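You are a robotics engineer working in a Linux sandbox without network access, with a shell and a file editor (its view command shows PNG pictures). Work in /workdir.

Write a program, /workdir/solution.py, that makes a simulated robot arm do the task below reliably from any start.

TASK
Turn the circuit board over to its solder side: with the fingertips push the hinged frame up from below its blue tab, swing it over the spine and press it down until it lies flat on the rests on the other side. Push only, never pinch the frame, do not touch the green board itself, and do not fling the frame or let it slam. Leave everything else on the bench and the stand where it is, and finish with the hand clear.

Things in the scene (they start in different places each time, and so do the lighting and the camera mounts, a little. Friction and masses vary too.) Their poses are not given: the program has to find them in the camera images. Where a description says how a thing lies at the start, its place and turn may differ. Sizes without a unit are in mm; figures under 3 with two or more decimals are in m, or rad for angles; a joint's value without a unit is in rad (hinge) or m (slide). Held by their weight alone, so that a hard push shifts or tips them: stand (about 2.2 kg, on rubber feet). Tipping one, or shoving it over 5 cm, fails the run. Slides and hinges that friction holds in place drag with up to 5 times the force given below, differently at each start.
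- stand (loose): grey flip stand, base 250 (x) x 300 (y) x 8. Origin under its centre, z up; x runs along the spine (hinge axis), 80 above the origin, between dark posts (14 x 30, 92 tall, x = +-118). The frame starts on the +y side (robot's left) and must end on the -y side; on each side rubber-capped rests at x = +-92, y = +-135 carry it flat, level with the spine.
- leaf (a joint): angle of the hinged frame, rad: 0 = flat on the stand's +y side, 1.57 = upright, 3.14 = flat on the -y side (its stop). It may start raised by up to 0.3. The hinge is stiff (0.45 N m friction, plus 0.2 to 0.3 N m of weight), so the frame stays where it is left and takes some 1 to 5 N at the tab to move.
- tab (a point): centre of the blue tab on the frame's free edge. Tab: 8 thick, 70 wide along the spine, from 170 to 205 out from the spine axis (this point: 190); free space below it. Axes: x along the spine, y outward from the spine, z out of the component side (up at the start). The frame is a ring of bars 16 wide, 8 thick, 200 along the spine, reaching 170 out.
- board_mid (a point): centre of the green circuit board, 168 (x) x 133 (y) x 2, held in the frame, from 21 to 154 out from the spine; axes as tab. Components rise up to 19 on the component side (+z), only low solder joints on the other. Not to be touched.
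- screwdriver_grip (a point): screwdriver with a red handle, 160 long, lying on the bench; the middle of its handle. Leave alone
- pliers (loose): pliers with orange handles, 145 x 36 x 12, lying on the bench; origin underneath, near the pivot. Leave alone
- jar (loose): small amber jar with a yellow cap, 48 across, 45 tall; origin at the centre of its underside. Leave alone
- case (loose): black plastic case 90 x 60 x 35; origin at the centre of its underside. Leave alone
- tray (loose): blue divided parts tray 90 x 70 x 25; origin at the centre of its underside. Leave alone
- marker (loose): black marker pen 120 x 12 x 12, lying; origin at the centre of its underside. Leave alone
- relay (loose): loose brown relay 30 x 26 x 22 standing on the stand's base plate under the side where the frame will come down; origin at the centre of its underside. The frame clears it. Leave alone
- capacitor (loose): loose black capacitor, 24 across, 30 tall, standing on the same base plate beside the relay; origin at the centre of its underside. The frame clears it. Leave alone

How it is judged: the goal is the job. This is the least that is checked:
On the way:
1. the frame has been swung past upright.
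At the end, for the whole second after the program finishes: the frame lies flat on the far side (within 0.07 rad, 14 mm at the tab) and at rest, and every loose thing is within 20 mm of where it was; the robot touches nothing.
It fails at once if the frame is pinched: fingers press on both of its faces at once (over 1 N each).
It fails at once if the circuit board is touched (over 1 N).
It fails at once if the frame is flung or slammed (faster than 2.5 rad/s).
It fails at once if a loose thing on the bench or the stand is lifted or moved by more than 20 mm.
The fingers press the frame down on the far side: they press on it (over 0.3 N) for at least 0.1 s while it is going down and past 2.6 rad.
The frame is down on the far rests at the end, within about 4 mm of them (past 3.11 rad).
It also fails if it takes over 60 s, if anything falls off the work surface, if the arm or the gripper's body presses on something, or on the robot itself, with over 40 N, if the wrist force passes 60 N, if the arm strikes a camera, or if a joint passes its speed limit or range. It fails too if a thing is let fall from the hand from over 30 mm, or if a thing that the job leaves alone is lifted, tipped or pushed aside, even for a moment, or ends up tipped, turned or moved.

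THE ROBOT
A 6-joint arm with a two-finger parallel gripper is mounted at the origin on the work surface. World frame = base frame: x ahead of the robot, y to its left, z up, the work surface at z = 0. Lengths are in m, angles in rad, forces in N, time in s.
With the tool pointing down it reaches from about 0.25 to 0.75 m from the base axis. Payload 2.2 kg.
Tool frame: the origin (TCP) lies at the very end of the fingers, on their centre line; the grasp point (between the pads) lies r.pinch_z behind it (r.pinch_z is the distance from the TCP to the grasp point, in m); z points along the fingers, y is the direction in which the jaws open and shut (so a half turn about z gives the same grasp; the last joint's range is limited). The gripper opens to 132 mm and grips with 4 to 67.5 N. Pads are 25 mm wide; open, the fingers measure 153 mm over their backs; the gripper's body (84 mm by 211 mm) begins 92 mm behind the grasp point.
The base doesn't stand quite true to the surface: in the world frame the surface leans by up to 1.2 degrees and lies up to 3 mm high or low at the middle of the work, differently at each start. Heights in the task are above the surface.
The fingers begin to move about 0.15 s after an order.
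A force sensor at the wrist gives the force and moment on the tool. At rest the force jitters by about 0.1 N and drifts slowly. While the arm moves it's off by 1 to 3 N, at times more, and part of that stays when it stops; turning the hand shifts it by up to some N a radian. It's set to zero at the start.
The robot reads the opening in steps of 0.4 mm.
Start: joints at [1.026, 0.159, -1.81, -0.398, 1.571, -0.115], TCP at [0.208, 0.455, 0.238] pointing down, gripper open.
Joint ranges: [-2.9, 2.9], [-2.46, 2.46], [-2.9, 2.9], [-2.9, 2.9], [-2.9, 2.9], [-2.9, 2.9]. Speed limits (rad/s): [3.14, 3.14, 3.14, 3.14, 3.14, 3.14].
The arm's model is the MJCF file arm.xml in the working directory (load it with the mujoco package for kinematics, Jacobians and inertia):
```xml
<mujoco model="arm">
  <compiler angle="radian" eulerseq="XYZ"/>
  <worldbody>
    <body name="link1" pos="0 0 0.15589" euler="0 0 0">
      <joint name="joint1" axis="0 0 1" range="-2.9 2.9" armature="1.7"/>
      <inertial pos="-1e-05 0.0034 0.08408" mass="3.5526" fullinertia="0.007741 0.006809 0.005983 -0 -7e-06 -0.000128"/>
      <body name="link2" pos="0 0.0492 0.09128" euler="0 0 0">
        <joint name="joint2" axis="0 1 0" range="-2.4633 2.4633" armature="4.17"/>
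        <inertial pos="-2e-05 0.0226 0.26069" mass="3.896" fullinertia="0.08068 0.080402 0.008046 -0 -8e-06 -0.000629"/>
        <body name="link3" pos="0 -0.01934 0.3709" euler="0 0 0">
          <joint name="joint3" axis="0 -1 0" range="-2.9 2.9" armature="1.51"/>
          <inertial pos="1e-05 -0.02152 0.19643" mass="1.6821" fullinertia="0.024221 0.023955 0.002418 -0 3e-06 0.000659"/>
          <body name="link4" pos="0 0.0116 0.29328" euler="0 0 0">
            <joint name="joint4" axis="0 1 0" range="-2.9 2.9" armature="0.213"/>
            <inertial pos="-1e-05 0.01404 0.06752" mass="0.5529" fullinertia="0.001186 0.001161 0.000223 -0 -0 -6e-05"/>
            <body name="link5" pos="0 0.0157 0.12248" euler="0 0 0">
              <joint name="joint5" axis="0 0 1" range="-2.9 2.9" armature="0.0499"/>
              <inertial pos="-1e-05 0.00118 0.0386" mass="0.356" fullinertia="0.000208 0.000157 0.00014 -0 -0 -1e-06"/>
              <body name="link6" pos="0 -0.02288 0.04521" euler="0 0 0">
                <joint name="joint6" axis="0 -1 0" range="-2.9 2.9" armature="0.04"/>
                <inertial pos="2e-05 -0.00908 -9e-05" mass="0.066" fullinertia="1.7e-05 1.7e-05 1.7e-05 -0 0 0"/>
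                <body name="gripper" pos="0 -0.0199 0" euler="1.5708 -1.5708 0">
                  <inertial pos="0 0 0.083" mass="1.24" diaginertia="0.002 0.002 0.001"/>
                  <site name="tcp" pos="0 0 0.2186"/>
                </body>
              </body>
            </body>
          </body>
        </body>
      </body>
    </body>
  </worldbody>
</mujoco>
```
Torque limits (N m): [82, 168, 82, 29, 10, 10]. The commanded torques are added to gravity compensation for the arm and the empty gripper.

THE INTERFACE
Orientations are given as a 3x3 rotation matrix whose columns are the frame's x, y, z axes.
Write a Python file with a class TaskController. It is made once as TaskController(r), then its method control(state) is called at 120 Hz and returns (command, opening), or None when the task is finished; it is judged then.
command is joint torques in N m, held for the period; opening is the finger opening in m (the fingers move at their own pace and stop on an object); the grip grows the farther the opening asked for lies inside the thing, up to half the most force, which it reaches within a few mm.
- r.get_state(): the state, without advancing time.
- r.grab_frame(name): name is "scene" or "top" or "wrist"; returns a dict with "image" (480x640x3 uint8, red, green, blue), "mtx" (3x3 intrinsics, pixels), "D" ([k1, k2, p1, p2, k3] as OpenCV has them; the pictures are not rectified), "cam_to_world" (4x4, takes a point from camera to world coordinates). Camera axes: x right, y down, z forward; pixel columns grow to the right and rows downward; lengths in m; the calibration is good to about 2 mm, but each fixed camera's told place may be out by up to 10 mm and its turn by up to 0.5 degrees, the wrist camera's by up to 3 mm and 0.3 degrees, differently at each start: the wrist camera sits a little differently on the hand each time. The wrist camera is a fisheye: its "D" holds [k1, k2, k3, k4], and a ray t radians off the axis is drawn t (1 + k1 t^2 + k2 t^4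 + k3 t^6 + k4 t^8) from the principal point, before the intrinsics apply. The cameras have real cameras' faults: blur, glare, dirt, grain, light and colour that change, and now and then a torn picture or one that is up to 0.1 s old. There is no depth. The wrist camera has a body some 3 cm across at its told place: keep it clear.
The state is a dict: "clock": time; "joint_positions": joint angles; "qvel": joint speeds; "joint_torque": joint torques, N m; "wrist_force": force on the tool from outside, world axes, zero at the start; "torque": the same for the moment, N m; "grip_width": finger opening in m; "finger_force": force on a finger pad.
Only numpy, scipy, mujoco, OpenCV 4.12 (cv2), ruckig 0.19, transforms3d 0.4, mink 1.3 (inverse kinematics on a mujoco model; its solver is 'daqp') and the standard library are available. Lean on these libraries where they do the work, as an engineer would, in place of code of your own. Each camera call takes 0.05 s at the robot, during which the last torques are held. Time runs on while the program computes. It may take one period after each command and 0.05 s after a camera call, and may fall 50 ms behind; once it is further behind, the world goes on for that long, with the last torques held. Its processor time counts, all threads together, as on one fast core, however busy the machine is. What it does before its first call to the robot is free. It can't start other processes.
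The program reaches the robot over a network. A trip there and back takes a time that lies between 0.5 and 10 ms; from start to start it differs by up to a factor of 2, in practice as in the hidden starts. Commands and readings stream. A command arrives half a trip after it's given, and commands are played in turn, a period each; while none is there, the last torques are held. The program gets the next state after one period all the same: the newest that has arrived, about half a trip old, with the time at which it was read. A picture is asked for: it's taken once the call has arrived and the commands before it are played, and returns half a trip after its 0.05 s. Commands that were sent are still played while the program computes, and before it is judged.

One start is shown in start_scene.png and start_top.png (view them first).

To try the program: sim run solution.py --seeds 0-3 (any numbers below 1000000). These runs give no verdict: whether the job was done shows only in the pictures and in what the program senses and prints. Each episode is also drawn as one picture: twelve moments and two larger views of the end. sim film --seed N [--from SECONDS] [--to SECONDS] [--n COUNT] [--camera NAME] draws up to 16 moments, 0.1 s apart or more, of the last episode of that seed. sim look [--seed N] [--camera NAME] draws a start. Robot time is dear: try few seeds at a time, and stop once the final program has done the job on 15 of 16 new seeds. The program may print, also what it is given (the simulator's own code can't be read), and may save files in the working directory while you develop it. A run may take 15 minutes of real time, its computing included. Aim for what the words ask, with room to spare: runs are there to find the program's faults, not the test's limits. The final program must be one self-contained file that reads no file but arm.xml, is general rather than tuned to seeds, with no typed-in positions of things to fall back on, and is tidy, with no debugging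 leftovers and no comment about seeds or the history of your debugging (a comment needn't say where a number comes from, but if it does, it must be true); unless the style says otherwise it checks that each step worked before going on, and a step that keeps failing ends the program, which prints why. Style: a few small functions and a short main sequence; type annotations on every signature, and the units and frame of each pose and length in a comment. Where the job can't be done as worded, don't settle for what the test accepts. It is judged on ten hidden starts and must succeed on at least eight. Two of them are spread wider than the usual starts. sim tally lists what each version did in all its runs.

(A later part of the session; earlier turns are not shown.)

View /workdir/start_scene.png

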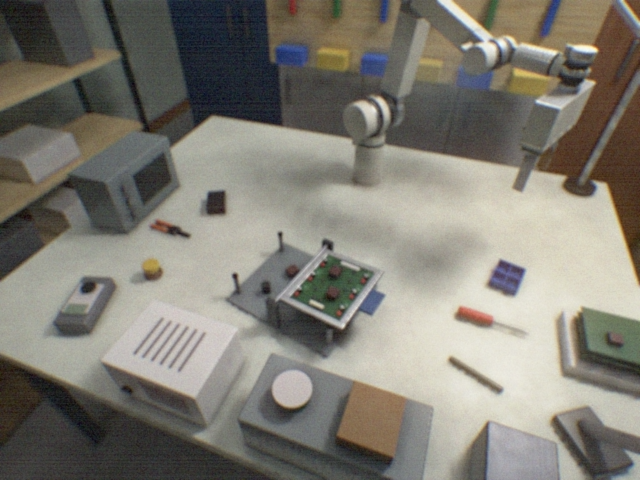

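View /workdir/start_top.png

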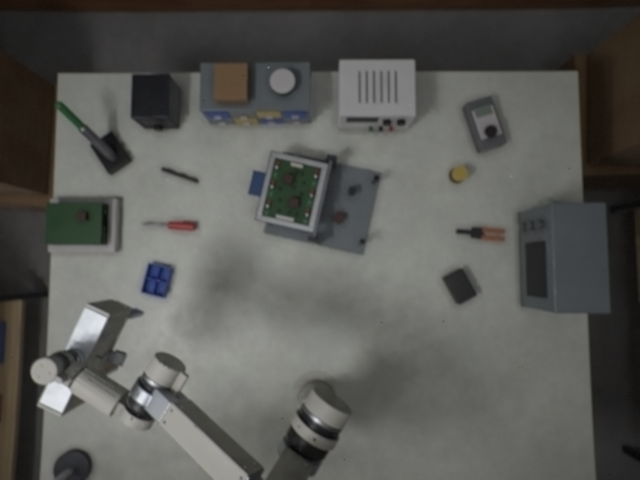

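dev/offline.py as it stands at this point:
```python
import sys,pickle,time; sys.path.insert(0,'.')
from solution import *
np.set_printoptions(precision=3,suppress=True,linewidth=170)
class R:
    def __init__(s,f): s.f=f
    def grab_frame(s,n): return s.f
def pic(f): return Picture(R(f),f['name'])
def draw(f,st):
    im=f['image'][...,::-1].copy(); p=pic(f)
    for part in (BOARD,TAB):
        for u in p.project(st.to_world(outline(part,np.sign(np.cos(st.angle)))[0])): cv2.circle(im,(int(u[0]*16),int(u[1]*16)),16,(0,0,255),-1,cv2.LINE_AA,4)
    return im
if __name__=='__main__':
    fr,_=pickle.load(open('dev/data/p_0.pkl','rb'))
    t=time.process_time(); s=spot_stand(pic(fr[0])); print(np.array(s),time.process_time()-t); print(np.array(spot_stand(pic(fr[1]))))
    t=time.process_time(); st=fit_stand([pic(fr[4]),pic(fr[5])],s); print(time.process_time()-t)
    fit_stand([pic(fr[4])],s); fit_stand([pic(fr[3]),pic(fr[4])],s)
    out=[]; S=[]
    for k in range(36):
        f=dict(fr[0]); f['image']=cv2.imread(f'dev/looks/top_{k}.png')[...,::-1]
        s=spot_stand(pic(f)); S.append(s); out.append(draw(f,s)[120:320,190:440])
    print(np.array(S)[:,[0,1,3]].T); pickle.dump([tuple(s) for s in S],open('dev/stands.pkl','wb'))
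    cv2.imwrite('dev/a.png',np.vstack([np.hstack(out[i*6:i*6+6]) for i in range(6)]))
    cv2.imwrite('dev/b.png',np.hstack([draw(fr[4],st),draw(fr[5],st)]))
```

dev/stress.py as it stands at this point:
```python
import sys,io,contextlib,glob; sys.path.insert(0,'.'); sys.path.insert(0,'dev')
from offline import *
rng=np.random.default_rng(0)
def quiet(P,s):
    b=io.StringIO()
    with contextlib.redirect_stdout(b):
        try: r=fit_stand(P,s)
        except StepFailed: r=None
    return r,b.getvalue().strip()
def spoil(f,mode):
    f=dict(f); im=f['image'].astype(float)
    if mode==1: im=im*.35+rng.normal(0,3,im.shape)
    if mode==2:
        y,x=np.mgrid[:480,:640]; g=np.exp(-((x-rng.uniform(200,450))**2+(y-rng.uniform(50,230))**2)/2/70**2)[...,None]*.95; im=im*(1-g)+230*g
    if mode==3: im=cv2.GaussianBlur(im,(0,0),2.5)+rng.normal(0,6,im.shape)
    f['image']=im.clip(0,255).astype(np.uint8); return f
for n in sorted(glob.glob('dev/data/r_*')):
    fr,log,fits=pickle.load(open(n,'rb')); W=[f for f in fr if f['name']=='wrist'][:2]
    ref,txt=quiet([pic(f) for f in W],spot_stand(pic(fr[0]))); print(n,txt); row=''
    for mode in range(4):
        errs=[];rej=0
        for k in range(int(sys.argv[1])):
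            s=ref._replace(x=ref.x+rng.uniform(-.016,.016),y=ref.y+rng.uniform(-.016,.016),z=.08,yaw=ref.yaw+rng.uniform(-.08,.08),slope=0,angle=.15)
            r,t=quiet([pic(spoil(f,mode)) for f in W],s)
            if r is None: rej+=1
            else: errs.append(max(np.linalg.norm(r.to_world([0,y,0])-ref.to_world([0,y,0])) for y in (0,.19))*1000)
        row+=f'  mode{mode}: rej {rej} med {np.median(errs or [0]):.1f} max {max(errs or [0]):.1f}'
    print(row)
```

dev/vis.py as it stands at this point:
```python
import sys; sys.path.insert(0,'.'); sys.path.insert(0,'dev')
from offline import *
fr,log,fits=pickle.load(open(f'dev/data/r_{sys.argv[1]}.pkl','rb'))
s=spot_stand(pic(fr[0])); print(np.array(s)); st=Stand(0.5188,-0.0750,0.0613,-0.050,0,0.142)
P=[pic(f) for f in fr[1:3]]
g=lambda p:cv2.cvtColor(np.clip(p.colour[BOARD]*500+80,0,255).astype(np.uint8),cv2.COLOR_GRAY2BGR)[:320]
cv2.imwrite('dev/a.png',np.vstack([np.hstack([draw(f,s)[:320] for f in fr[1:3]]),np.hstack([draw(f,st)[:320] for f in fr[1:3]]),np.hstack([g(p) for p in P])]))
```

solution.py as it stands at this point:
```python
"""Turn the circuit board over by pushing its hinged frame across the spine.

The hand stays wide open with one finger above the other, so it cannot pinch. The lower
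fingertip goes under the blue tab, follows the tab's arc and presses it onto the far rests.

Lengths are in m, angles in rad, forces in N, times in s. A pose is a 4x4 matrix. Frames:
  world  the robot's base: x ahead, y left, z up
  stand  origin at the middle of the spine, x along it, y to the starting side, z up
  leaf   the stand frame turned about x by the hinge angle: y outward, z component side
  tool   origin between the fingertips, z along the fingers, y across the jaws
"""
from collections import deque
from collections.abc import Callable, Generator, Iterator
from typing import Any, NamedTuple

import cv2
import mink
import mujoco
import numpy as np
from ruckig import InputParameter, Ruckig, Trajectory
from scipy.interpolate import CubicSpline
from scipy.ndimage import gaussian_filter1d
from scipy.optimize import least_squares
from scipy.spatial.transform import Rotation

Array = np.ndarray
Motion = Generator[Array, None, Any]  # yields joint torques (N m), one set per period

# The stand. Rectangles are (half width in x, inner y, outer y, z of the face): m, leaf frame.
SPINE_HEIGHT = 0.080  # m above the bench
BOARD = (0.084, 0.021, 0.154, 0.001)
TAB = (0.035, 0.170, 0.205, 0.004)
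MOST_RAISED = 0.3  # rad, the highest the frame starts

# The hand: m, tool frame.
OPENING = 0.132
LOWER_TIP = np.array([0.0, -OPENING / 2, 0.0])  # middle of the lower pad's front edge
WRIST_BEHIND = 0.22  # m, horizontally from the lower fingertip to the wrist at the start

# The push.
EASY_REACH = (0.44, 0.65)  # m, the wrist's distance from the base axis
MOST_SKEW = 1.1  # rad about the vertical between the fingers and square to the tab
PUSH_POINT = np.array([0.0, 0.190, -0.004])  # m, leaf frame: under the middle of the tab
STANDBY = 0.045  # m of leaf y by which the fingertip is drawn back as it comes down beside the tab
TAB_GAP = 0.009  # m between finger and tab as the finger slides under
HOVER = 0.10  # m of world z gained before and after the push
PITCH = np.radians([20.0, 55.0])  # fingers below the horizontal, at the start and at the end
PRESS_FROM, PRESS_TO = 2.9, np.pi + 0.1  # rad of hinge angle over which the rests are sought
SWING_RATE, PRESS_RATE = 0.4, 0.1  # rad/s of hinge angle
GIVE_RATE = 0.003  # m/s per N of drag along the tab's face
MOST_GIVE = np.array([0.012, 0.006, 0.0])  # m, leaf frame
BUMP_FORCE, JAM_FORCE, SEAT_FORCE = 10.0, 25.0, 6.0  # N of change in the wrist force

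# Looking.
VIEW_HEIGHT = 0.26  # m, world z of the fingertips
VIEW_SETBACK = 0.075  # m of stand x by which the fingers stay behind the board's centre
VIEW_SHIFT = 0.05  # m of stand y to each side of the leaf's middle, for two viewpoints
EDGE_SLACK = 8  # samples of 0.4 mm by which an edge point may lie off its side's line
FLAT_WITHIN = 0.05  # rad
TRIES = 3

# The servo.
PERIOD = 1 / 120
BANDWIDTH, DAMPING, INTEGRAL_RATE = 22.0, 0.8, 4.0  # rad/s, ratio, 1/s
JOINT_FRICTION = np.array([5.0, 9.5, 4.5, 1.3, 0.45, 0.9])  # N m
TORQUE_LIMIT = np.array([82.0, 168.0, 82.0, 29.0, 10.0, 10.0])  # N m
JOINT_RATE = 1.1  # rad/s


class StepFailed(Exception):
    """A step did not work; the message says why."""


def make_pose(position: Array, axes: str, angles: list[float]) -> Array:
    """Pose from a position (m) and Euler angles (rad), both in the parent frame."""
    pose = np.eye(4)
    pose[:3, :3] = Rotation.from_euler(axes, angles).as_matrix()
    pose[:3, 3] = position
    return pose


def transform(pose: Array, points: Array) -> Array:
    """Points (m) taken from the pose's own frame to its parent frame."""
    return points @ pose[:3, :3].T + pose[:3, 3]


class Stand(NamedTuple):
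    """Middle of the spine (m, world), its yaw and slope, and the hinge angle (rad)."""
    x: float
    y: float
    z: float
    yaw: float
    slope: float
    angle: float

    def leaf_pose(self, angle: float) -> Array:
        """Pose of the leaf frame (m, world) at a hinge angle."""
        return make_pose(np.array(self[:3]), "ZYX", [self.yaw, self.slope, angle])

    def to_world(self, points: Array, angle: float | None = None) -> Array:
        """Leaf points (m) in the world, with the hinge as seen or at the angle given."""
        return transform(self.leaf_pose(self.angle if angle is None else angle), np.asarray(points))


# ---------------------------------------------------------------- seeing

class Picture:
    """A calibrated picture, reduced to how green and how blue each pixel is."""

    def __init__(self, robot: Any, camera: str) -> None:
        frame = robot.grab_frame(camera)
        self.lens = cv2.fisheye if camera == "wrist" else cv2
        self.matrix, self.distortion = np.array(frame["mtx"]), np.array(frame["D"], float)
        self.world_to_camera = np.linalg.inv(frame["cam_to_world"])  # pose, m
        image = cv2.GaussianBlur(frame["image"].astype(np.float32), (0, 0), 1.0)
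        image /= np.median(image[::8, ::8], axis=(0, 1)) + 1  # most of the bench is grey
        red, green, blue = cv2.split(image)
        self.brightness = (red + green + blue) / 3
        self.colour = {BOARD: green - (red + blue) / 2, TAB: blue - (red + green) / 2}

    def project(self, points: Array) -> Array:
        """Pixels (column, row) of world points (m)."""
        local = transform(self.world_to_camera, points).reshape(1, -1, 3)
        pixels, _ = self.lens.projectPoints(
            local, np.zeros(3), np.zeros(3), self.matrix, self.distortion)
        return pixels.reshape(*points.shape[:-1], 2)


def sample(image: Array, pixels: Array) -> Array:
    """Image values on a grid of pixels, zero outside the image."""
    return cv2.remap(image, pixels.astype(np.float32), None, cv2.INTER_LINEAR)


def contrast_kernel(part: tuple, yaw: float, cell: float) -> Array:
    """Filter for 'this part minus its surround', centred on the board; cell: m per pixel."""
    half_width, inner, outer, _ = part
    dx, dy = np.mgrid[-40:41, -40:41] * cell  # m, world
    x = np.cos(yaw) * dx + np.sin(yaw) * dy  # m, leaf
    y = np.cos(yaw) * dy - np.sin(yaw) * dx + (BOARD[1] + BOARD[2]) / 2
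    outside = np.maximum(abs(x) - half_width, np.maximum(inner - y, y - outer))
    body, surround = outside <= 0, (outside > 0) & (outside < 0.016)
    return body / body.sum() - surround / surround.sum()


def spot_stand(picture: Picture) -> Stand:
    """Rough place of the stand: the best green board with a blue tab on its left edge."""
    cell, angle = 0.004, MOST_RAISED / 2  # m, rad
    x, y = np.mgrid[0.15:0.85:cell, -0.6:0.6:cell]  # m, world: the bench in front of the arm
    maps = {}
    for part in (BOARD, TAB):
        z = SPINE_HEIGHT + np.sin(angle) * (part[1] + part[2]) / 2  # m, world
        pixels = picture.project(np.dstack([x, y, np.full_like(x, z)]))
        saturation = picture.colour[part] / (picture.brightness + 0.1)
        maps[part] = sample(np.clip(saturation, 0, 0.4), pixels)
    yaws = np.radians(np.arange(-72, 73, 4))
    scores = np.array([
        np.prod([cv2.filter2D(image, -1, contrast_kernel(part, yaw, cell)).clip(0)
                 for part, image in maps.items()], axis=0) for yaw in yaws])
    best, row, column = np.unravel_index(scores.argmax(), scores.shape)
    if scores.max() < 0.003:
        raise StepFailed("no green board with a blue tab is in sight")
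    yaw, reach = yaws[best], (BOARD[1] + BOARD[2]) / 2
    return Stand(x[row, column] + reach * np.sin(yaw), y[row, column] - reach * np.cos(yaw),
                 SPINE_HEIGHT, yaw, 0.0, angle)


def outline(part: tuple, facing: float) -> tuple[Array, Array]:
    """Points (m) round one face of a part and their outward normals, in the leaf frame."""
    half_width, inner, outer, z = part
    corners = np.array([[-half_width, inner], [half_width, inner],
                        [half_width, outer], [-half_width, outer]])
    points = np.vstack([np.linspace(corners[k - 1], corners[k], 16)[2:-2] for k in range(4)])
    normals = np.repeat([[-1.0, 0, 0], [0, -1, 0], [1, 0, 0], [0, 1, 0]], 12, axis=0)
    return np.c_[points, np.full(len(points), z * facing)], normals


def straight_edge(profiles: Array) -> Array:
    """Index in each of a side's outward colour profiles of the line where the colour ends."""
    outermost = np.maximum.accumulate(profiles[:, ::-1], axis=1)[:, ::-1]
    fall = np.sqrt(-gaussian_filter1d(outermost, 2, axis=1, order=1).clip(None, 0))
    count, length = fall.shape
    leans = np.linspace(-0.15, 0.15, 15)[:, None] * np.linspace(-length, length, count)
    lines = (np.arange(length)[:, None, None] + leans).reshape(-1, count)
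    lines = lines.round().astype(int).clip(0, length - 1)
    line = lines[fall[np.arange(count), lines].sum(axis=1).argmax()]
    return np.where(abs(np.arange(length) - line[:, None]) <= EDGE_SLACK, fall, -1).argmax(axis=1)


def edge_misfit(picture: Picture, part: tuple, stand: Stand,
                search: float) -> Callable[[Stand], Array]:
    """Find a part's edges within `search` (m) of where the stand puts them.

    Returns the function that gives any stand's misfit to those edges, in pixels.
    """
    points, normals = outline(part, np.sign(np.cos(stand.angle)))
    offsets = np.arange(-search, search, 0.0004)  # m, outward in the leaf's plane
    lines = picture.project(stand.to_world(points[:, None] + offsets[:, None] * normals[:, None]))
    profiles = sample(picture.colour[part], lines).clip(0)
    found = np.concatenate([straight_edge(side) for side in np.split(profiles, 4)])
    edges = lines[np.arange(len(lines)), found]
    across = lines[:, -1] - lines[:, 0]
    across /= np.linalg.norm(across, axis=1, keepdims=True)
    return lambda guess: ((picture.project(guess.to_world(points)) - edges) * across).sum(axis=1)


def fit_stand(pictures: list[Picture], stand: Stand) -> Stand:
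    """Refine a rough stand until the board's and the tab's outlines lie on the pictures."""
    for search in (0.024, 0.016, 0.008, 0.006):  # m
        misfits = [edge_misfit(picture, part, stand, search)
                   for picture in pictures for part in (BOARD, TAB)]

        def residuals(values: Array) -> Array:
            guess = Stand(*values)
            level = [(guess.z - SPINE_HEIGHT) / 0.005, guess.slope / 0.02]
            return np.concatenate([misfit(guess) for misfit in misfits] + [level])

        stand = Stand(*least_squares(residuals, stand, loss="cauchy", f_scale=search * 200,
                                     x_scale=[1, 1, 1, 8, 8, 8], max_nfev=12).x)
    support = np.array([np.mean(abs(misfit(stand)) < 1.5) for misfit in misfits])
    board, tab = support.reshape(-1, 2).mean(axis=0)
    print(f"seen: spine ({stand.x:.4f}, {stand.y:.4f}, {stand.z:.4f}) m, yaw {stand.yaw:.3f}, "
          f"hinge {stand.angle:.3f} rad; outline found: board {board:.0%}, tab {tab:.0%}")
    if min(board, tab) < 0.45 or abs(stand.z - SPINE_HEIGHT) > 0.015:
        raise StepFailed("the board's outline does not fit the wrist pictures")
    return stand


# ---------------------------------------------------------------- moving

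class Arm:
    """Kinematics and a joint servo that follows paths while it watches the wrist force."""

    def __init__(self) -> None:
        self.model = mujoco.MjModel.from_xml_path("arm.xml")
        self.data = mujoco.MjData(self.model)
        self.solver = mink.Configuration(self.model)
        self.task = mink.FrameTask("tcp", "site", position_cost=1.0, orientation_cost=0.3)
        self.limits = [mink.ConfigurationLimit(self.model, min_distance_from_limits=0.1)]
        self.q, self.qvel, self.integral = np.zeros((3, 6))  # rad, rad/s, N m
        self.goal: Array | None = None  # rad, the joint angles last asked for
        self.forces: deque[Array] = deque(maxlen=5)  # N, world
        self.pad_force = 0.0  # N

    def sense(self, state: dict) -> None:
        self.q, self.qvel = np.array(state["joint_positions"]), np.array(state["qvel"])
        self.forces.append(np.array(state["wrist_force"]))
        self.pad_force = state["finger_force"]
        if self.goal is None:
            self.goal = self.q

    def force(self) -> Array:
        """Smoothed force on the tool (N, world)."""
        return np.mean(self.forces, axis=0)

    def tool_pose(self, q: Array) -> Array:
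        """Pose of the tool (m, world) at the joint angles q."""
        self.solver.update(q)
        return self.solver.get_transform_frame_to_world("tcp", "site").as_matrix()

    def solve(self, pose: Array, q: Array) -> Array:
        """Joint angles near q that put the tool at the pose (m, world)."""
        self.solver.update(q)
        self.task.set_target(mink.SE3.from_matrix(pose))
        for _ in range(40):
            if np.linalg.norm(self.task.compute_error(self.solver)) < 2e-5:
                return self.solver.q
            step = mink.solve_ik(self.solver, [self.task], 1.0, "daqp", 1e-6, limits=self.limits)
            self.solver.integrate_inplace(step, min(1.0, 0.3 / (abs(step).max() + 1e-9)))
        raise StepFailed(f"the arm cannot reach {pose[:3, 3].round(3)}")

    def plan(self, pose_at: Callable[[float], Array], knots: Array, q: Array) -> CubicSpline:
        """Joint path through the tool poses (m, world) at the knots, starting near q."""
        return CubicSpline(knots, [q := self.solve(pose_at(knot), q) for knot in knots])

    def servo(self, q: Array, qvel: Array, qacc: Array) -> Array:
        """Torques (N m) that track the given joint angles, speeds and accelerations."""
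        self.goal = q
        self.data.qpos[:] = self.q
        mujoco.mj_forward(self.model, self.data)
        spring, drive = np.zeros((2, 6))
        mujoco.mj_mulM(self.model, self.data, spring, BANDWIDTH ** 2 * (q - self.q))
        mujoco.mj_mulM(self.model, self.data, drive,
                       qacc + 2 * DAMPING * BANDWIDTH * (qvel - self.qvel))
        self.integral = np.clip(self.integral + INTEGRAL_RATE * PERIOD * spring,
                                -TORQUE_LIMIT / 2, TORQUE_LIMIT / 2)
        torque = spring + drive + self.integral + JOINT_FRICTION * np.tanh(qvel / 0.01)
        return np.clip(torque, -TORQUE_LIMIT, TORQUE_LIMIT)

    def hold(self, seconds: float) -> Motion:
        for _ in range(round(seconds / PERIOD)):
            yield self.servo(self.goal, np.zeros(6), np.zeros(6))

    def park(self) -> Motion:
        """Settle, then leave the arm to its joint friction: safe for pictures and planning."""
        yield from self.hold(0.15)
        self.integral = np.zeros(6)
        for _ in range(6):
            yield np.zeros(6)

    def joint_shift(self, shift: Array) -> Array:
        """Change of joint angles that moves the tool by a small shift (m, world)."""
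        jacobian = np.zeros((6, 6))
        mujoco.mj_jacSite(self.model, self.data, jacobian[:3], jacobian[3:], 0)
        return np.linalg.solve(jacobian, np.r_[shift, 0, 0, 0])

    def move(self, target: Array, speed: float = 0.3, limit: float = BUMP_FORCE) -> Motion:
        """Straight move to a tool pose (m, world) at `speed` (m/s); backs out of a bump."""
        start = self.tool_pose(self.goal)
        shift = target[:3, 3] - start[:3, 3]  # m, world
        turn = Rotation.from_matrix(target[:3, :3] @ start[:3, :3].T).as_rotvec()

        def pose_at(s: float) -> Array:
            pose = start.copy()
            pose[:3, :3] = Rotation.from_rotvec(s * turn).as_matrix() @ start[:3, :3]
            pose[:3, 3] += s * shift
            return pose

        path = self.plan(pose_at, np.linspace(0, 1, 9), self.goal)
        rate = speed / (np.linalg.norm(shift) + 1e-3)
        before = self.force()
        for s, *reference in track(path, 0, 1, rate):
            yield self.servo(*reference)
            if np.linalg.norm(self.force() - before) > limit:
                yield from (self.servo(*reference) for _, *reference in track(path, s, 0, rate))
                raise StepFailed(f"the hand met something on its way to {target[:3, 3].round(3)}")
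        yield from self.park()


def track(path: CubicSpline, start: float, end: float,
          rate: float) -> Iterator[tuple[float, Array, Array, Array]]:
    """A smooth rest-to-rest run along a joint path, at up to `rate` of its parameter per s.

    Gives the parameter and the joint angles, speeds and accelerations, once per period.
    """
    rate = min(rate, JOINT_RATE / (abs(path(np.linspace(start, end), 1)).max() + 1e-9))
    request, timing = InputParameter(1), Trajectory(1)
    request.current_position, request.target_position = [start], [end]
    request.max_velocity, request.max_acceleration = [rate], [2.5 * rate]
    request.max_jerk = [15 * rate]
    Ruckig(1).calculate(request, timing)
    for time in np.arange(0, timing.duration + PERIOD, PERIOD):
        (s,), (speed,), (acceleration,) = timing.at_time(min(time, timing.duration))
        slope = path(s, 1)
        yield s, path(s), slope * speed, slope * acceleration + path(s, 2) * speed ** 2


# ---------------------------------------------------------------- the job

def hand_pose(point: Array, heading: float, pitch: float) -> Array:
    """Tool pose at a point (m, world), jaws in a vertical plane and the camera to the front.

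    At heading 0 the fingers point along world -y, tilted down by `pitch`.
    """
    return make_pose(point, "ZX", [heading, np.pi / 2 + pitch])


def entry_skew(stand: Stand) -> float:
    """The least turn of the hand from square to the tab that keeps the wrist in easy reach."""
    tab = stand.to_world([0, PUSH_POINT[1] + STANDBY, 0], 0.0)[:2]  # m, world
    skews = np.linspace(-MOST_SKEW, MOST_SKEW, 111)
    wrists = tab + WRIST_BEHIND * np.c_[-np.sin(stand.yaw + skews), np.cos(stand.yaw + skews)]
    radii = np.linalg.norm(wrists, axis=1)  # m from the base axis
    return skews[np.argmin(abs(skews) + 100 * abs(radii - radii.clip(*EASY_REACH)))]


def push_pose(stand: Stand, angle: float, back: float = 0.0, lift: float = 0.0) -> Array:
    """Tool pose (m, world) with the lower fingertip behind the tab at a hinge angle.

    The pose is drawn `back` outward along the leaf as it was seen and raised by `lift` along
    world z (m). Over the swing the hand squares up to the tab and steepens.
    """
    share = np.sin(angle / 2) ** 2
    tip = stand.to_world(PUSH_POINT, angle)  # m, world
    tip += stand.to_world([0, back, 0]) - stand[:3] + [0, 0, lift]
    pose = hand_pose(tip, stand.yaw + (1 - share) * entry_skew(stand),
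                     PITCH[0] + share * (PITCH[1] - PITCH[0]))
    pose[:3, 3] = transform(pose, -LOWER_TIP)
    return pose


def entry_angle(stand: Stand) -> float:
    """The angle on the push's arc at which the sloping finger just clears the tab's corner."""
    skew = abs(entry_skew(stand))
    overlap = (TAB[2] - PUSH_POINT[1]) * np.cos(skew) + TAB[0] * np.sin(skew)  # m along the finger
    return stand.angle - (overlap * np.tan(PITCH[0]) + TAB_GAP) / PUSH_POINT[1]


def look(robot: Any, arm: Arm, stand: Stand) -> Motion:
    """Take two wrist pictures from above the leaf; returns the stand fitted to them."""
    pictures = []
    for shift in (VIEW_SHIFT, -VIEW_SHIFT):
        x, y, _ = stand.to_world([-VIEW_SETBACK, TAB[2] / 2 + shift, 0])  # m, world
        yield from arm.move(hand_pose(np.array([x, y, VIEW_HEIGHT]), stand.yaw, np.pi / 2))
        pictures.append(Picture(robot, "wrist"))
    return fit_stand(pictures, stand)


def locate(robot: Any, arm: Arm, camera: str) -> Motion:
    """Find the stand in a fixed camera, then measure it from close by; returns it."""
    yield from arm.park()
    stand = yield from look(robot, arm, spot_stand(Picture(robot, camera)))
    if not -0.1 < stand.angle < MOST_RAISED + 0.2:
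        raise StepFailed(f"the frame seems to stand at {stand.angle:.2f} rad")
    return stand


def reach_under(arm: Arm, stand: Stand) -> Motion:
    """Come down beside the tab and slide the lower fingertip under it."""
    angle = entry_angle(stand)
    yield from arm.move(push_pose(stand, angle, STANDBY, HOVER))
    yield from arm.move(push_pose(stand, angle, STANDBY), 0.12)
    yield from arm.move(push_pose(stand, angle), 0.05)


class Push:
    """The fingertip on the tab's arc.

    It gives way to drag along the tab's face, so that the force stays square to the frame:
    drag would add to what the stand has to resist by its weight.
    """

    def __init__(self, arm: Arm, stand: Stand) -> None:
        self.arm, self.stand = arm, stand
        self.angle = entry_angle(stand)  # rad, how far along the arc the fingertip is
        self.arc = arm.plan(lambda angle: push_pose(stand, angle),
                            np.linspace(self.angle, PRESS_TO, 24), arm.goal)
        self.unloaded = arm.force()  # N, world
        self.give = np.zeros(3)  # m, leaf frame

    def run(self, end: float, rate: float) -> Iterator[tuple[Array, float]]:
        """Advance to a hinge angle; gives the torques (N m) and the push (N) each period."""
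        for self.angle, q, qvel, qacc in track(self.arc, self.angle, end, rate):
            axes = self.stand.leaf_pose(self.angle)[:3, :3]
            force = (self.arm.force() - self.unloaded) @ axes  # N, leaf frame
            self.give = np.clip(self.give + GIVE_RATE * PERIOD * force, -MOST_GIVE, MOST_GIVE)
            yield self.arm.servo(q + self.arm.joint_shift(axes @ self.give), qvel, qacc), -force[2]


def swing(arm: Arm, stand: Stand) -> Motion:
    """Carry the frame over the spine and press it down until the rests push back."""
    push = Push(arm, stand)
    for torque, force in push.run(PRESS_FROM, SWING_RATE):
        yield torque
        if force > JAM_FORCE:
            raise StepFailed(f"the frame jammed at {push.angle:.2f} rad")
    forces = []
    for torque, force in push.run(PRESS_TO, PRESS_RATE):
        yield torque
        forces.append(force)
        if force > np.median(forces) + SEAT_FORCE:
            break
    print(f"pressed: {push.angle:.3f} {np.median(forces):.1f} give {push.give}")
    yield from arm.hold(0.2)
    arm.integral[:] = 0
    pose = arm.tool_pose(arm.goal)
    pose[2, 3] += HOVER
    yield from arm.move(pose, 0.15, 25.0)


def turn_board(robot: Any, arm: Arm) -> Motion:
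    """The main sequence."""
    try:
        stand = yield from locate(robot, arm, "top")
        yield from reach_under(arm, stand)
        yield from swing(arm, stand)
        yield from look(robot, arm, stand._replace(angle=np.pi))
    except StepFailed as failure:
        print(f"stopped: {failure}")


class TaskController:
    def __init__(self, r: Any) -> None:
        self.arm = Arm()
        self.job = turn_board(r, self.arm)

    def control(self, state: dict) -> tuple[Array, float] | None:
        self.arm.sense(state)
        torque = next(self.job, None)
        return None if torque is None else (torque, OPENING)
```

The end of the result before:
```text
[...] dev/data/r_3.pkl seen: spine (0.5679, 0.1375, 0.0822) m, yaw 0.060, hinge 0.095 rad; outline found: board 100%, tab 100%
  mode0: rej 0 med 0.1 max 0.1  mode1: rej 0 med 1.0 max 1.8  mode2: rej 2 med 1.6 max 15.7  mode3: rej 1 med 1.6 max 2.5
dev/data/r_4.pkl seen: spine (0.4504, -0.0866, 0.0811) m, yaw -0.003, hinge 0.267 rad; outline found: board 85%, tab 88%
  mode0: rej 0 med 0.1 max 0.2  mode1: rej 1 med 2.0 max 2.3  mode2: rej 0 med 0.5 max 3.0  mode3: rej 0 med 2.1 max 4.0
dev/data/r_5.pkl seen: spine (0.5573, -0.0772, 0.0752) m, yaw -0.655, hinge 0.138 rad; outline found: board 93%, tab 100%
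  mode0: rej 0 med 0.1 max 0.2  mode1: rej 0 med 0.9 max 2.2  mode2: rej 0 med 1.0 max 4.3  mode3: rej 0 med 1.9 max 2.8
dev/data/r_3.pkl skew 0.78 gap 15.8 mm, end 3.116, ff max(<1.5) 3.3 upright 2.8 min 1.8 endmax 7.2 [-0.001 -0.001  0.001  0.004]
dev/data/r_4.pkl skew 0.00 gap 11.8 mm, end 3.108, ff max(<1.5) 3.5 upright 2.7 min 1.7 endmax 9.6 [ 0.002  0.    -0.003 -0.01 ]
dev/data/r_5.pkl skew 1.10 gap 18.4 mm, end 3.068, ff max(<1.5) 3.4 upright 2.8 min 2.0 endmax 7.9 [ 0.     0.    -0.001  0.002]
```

```bash
cd /workdir; cat > dev/vis.py <<'E'
import sys; sys.path.insert(0,'.'); sys.path.insert(0,'dev')
from offline import *
fr,log,fits=pickle.load(open(f'dev/data/r_{sys.argv[1]}.pkl','rb'))
s=spot_stand(pic(fr[0])); P=[pic(f) for f in fr[1:3]]; st=fit_stand(P,s)
for p in P:
    for part in (BOARD,TAB): print(edge_misfit(p,part,st,.006)(st).reshape(4,12).round(1))
o=[]
for f,x0 in zip(fr[1:3],(260,150)):
    im=(255*(f['image'][...,::-1]/255)**.5).astype(np.uint8); k=3; im=cv2.resize(im[10:270,x0:x0+260],None,fx=k,fy=k,interpolation=cv2.INTER_CUBIC)
    for part in (BOARD,TAB):
        for u in pic(f).project(st.to_world(outline(part,1)[0])): cv2.circle(im,(int((u[0]-x0+.5)*k),int((u[1]-10+.5)*k)),1,(0,0,255),-1)
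    o.append(im)
cv2.imwrite('dev/a.png',np.hstack(o))
E
python dev/vis.py 2
```

View /workdir/dev/a.png

```text
seen: spine (0.5205, -0.0760, 0.0673) m, yaw -0.023, hinge 0.113 rad; outline found: board 53%, tab 93%
[[-0.4  3.   2.6 -1.3 -1.3 -1.3 -1.3 -1.3 -1.2  2.1  2.1  1.2]
 [-0.4 -0.4  2.2 -0.7 -0.4  2.2 -1.8  2.2 -0.7 -0.4 -0.7 -3.3]
 [ 0.8  0.8  0.8  0.4 -0.8 -0.8 -0.4 -0.8  2.9  0.4  0.8  0.4]
 [ 0.   3.6  3.6  3.6  0.   0.   4.   3.6  3.6  0.   0.   3.5]]
[[ 0.5  0.5  0.5  0.5  0.5  0.5  0.9  0.9  0.5  0.5  0.5  0.5]
 [-0.5 -0.5 -0.5 -0.5  0.  -0.5 -0.5 -0.5 -0.5 -0.5  0.  -0.5]
 [ 1.3  1.8  1.3  1.8  1.8  1.8  1.8  1.8  1.8  1.8  1.8  1.3]
 [-0.5 -0.5  0.   0.   0.   0.   0.   0.5  0.5  0.   0.   0.5]]
[[ 0.9  2.6  4.3 -0.4 -0.4 -0.4 -0.4 -0.4  2.6  3.   3.   2.1]
 [ 1.7  4.6 -1.7  1.3  1.3  1.7  5.1 -1.7  1.3  1.3  1.3  3.8]
 [ 0.   0.4  1.2  3.3 -0.4 -0.4  0.   0.   0.  -0.8 -0.4  0. ]
 [ 4.4  1.8  1.3  0.9 -1.3  5.8  2.2  2.2  2.2 -0.9  6.1  2.6]]
[[ 0.9  0.9  0.9  0.9  0.9  0.9  0.9  0.9  0.9  0.9  0.9  0.9]
 [ 0.   0.   0.   0.4  0.4  0.4  0.4  0.4  0.4  0.4  0.9  0.9]
 [ 0.4  0.4  0.4  0.4  0.4  0.4  0.4  0.4  0.4  0.9  0.4  0.4]
 [-0.9 -0.9 -0.9 -0.4 -0.4 -0.4 -0.4  0.   0.   0.   0.   0. ]]
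```

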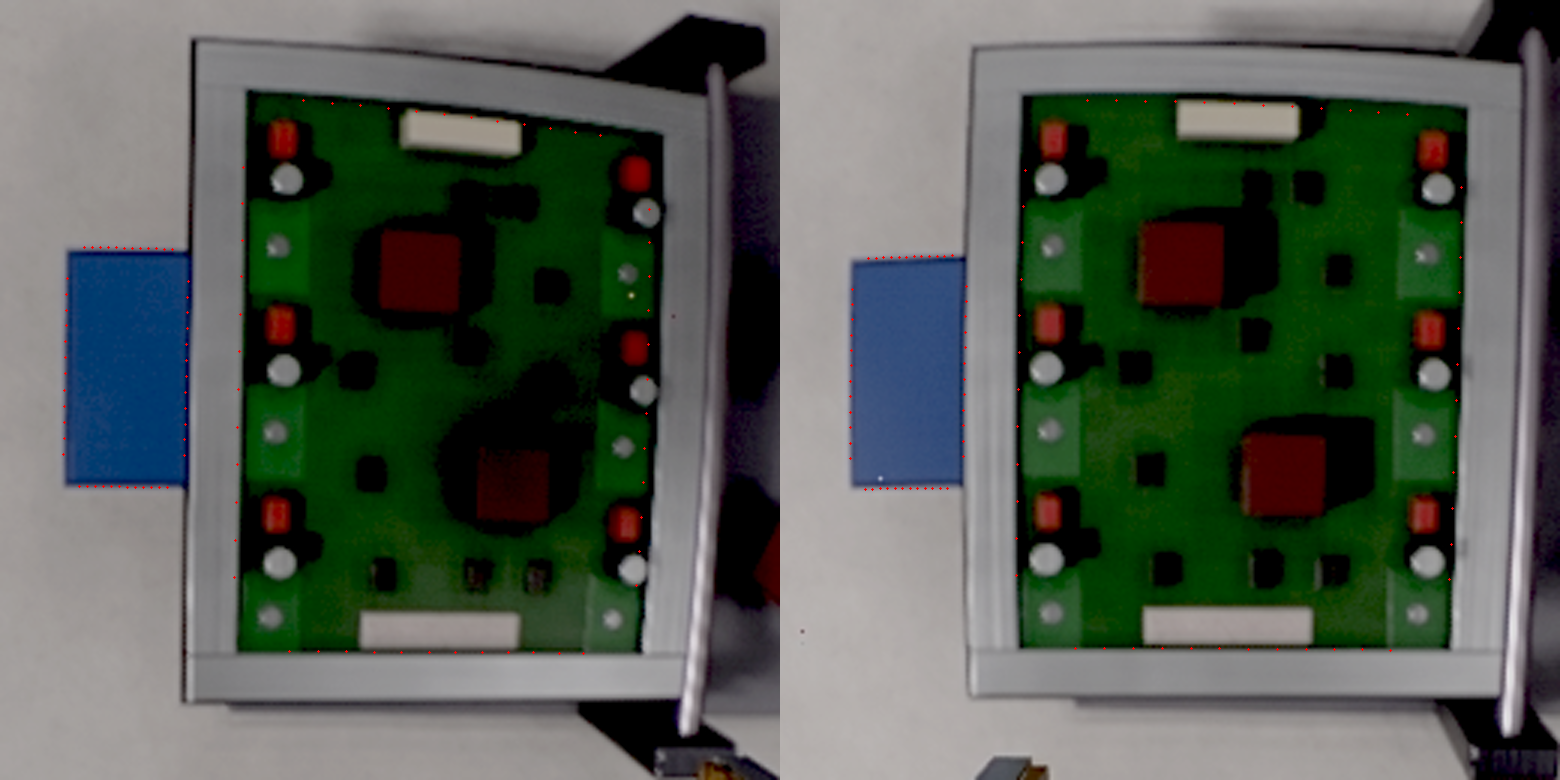

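```bash
cd /workdir; python - <<'E'
s=open('solution.py').read()
def rep(a,b):
    global s
    assert a in s,a
    s=s.replace(a,b)
def between(a,b,new):
    global s
    i=s.index(a); j=s.index(b,i); s=s[:i]+new+s[j:]
rep('BOARD = (0.084, 0.021, 0.154, 0.001)','BOARD = (0.084, 0.021, 0.154, 0.003)  # the window of the frame in which the board shows')
rep('''        self.colour = {BOARD: green - (red + blue) / 2, TAB: blue - (red + green) / 2}
''','''        self.colour = {BOARD: (green - (red + blue) / 2).clip(0),
                       TAB: (blue - (red + green) / 2).clip(0)}
        # The green fades into shadow short of the frame, whose bright rim is the sharper edge.
        self.sharp = {BOARD: 2 * self.colour[BOARD] - self.brightness, TAB: self.colour[TAB]}
''')
rep('np.clip(saturation, 0, 0.4)','saturation.clip(None, 0.4)')
rep('''def edge_misfit(picture: Picture, part: tuple, stand: Stand,
                search: float)''','''def edge_misfit(picture: Picture, part: tuple, stand: Stand,
                search: float, sharp: bool)''')
rep('sample(picture.colour[part], lines).clip(0)','sample((picture.sharp if sharp else picture.colour)[part], lines)')
rep('for search in (0.024, 0.016, 0.008, 0.006):  # m','for search, sharp in ((0.024, False), (0.016, False), (0.008, True), (0.006, True)):  # m')
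rep('edge_misfit(picture, part, stand, search)','edge_misfit(picture, part, stand, search, sharp)')
open('solution.py','w').write(s)
E
python dev/stress.py 12; python - <<'E'
import sys; sys.path.insert(0,'.'); sys.path.insert(0,'dev')
from offline import *
for k in (1,3,4,5):
    fr,log,fits=pickle.load(open(f'dev/data/r_{k}.pkl','rb')); fit_stand([pic(f) for f in fr[-2:]],Stand(*fits[0])._replace(angle=np.pi))
E
```

```text
dev/data/r_1.pkl seen: spine (0.5530, 0.0388, 0.0797) m, yaw 0.141, hinge 0.151 rad; outline found: board 100%, tab 75%
  mode0: rej 0 med 0.1 max 0.2  mode1: rej 1 med 0.4 max 0.7  mode2: rej 0 med 0.2 max 0.3  mode3: rej 2 med 1.0 max 9.0
dev/data/r_2.pkl seen: spine (0.5219, -0.0768, 0.0774) m, yaw -0.019, hinge 0.062 rad; outline found: board 100%, tab 90%
  mode0: rej 0 med 0.1 max 0.2  mode1: rej 2 med 0.7 max 15.0  mode2: rej 0 med 0.4 max 1.0  mode3: rej 2 med 1.2 max 2.0
dev/data/r_3.pkl seen: spine (0.5686, 0.1375, 0.0842) m, yaw 0.063, hinge 0.083 rad; outline found: board 100%, tab 100%
  mode0: rej 0 med 0.1 max 0.4  mode1: rej 0 med 0.4 max 0.7  mode2: rej 0 med 0.5 max 0.9  mode3: rej 0 med 1.4 max 19.5
dev/data/r_4.pkl seen: spine (0.4506, -0.0867, 0.0834) m, yaw -0.007, hinge 0.252 rad; outline found: board 100%, tab 88%
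  mode0: rej 0 med 0.2 max 0.3  mode1: rej 0 med 0.4 max 0.7  mode2: rej 0 med 0.6 max 1.1  mode3: rej 0 med 0.7 max 1.6
dev/data/r_5.pkl seen: spine (0.5576, -0.0776, 0.0779) m, yaw -0.654, hinge 0.126 rad; outline found: board 100%, tab 100%
  mode0: rej 0 med 0.1 max 0.2  mode1: rej 0 med 0.3 max 0.8  mode2: rej 0 med 0.2 max 0.5  mode3: rej 0 med 0.8 max 1.4
seen: spine (0.5542, 0.0393, 0.0823) m, yaw 0.138, hinge 3.181 rad; outline found: board 100%, tab 100%
seen: spine (0.5680, 0.1364, 0.0839) m, yaw 0.065, hinge 3.172 rad; outline found: board 100%, tab 100%
seen: spine (0.4506, -0.0863, 0.0845) m, yaw -0.005, hinge 3.169 rad; outline found: board 99%, tab 100%
seen: spine (0.5576, -0.0771, 0.0804) m, yaw -0.653, hinge 3.162 rad; outline found: board 100%, tab 100%
```

```bash
cd /workdir; python - <<'E'
s=open('solution.py').read()
def between(a,b,new):
    global s
    i=s.index(a); j=s.index(b,i); s=s[:i]+new+s[j:]
between('def fit_stand','# ---------------------------------------------------------------- moving','''def fit_stand(pictures: list[Picture], stand: Stand) -> Stand:
    """Refine a rough stand until the board's and the tab's outlines lie on the pictures."""
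    values = np.r_[stand, 0, 0]  # then the pixels by which blur shrinks the board and the tab
    for search, sharp in ((0.024, False), (0.016, False), (0.008, True), (0.006, True)):  # m
        misfits = [[edge_misfit(picture, part, stand, search, sharp) for picture in pictures]
                   for part in (BOARD, TAB)]

        def errors(values: Array) -> Array:
            """Pixels, indexed by part, picture and outline point."""
            guess = Stand(*values[:6])
            return np.array([[misfit(guess) - shrink for misfit in part]
                             for part, shrink in zip(misfits, values[6:])])

        def residuals(values: Array) -> Array:
            guess = Stand(*values[:6])
            level = [(guess.z - SPINE_HEIGHT) / 0.005, guess.slope / 0.02]
            return np.r_[errors(values).ravel(), level, values[6:]]

        values = least_squares(residuals, values, loss="cauchy", f_scale=search * 200,
                               x_scale=[1, 1, 1, 8, 8, 8, 1e3, 1e3], max_nfev=12).x
        stand = Stand(*values[:6])
    on_edge = abs(errors(values)) < 1.5
    board, tab = on_edge.reshape(2, len(pictures), 4, -1).mean(axis=(1, 3))  # share per side
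    print(f"seen: spine ({stand.x:.4f}, {stand.y:.4f}, {stand.z:.4f}) m, yaw {stand.yaw:.3f}, "
          f"hinge {stand.angle:.3f} rad; outline found: board {board.mean():.0%}, "
          f"tab {tab.mean():.0%}")
    if board.min() < 0.5 or tab.mean() < 0.55 or abs(stand.z - SPINE_HEIGHT) > 0.012:
        raise StepFailed("the board's outline does not fit the wrist pictures")
    return stand


''')
open('solution.py','w').write(s)
E
python dev/stress.py 16; python - <<'E'
import sys; sys.path.insert(0,'.'); sys.path.insert(0,'dev')
from offline import *
for k in (1,3,4,5):
    fr,log,fits=pickle.load(open(f'dev/data/r_{k}.pkl','rb')); t=time.process_time(); s=fit_stand([pic(f) for f in fr[-2:]],Stand(*fits[0])._replace(angle=np.pi)); print(s.to_world([0,.19,0]),time.process_time()-t)
E
```

```text
dev/data/r_1.pkl seen: spine (0.5531, 0.0389, 0.0783) m, yaw 0.141, hinge 0.161 rad; outline found: board 100%, tab 100%
  mode0: rej 0 med 0.1 max 0.2  mode1: rej 0 med 0.7 max 1.1  mode2: rej 2 med 0.2 max 0.5  mode3: rej 7 med 1.7 max 7.3
dev/data/r_2.pkl seen: spine (0.5219, -0.0767, 0.0738) m, yaw -0.019, hinge 0.090 rad; outline found: board 100%, tab 100%
  mode0: rej 1 med 0.2 max 0.3  mode1: rej 5 med 0.7 max 4.1  mode2: rej 1 med 0.5 max 1.1  mode3: rej 5 med 1.6 max 2.9
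dev/data/r_3.pkl seen: spine (0.5686, 0.1376, 0.0830) m, yaw 0.062, hinge 0.092 rad; outline found: board 100%, tab 100%
  mode0: rej 0 med 0.1 max 0.2  mode1: rej 0 med 0.4 max 0.7  mode2: rej 0 med 0.6 max 3.3  mode3: rej 1 med 1.6 max 6.1
dev/data/r_4.pkl seen: spine (0.4506, -0.0865, 0.0822) m, yaw -0.007, hinge 0.259 rad; outline found: board 99%, tab 96%
  mode0: rej 0 med 0.2 max 0.3  mode1: rej 0 med 0.4 max 0.9  mode2: rej 2 med 0.7 max 1.7  mode3: rej 0 med 1.2 max 2.2
dev/data/r_5.pkl seen: spine (0.5576, -0.0775, 0.0772) m, yaw -0.654, hinge 0.134 rad; outline found: board 100%, tab 100%
  mode0: rej 0 med 0.1 max 0.2  mode1: rej 0 med 0.5 max 0.9  mode2: rej 1 med 0.3 max 1.0  mode3: rej 1 med 1.2 max 1.7
seen: spine (0.5541, 0.0396, 0.0797) m, yaw 0.138, hinge 3.162 rad; outline found: board 100%, tab 100%
[ 0.58  -0.149  0.076] 0.2940053100000002
seen: spine (0.5680, 0.1364, 0.0820) m, yaw 0.065, hinge 3.162 rad; outline found: board 100%, tab 100%
[ 0.58  -0.053  0.078] 0.2549684120000002
seen: spine (0.4507, -0.0861, 0.0812) m, yaw -0.005, hinge 3.148 rad; outline found: board 100%, tab 100%
[ 0.45  -0.276  0.08 ] 0.3135670899999998
seen: spine (0.5577, -0.0770, 0.0786) m, yaw -0.653, hinge 3.148 rad; outline found: board 100%, tab 100%
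[ 0.442 -0.228  0.077] 0.3633241599999999
```

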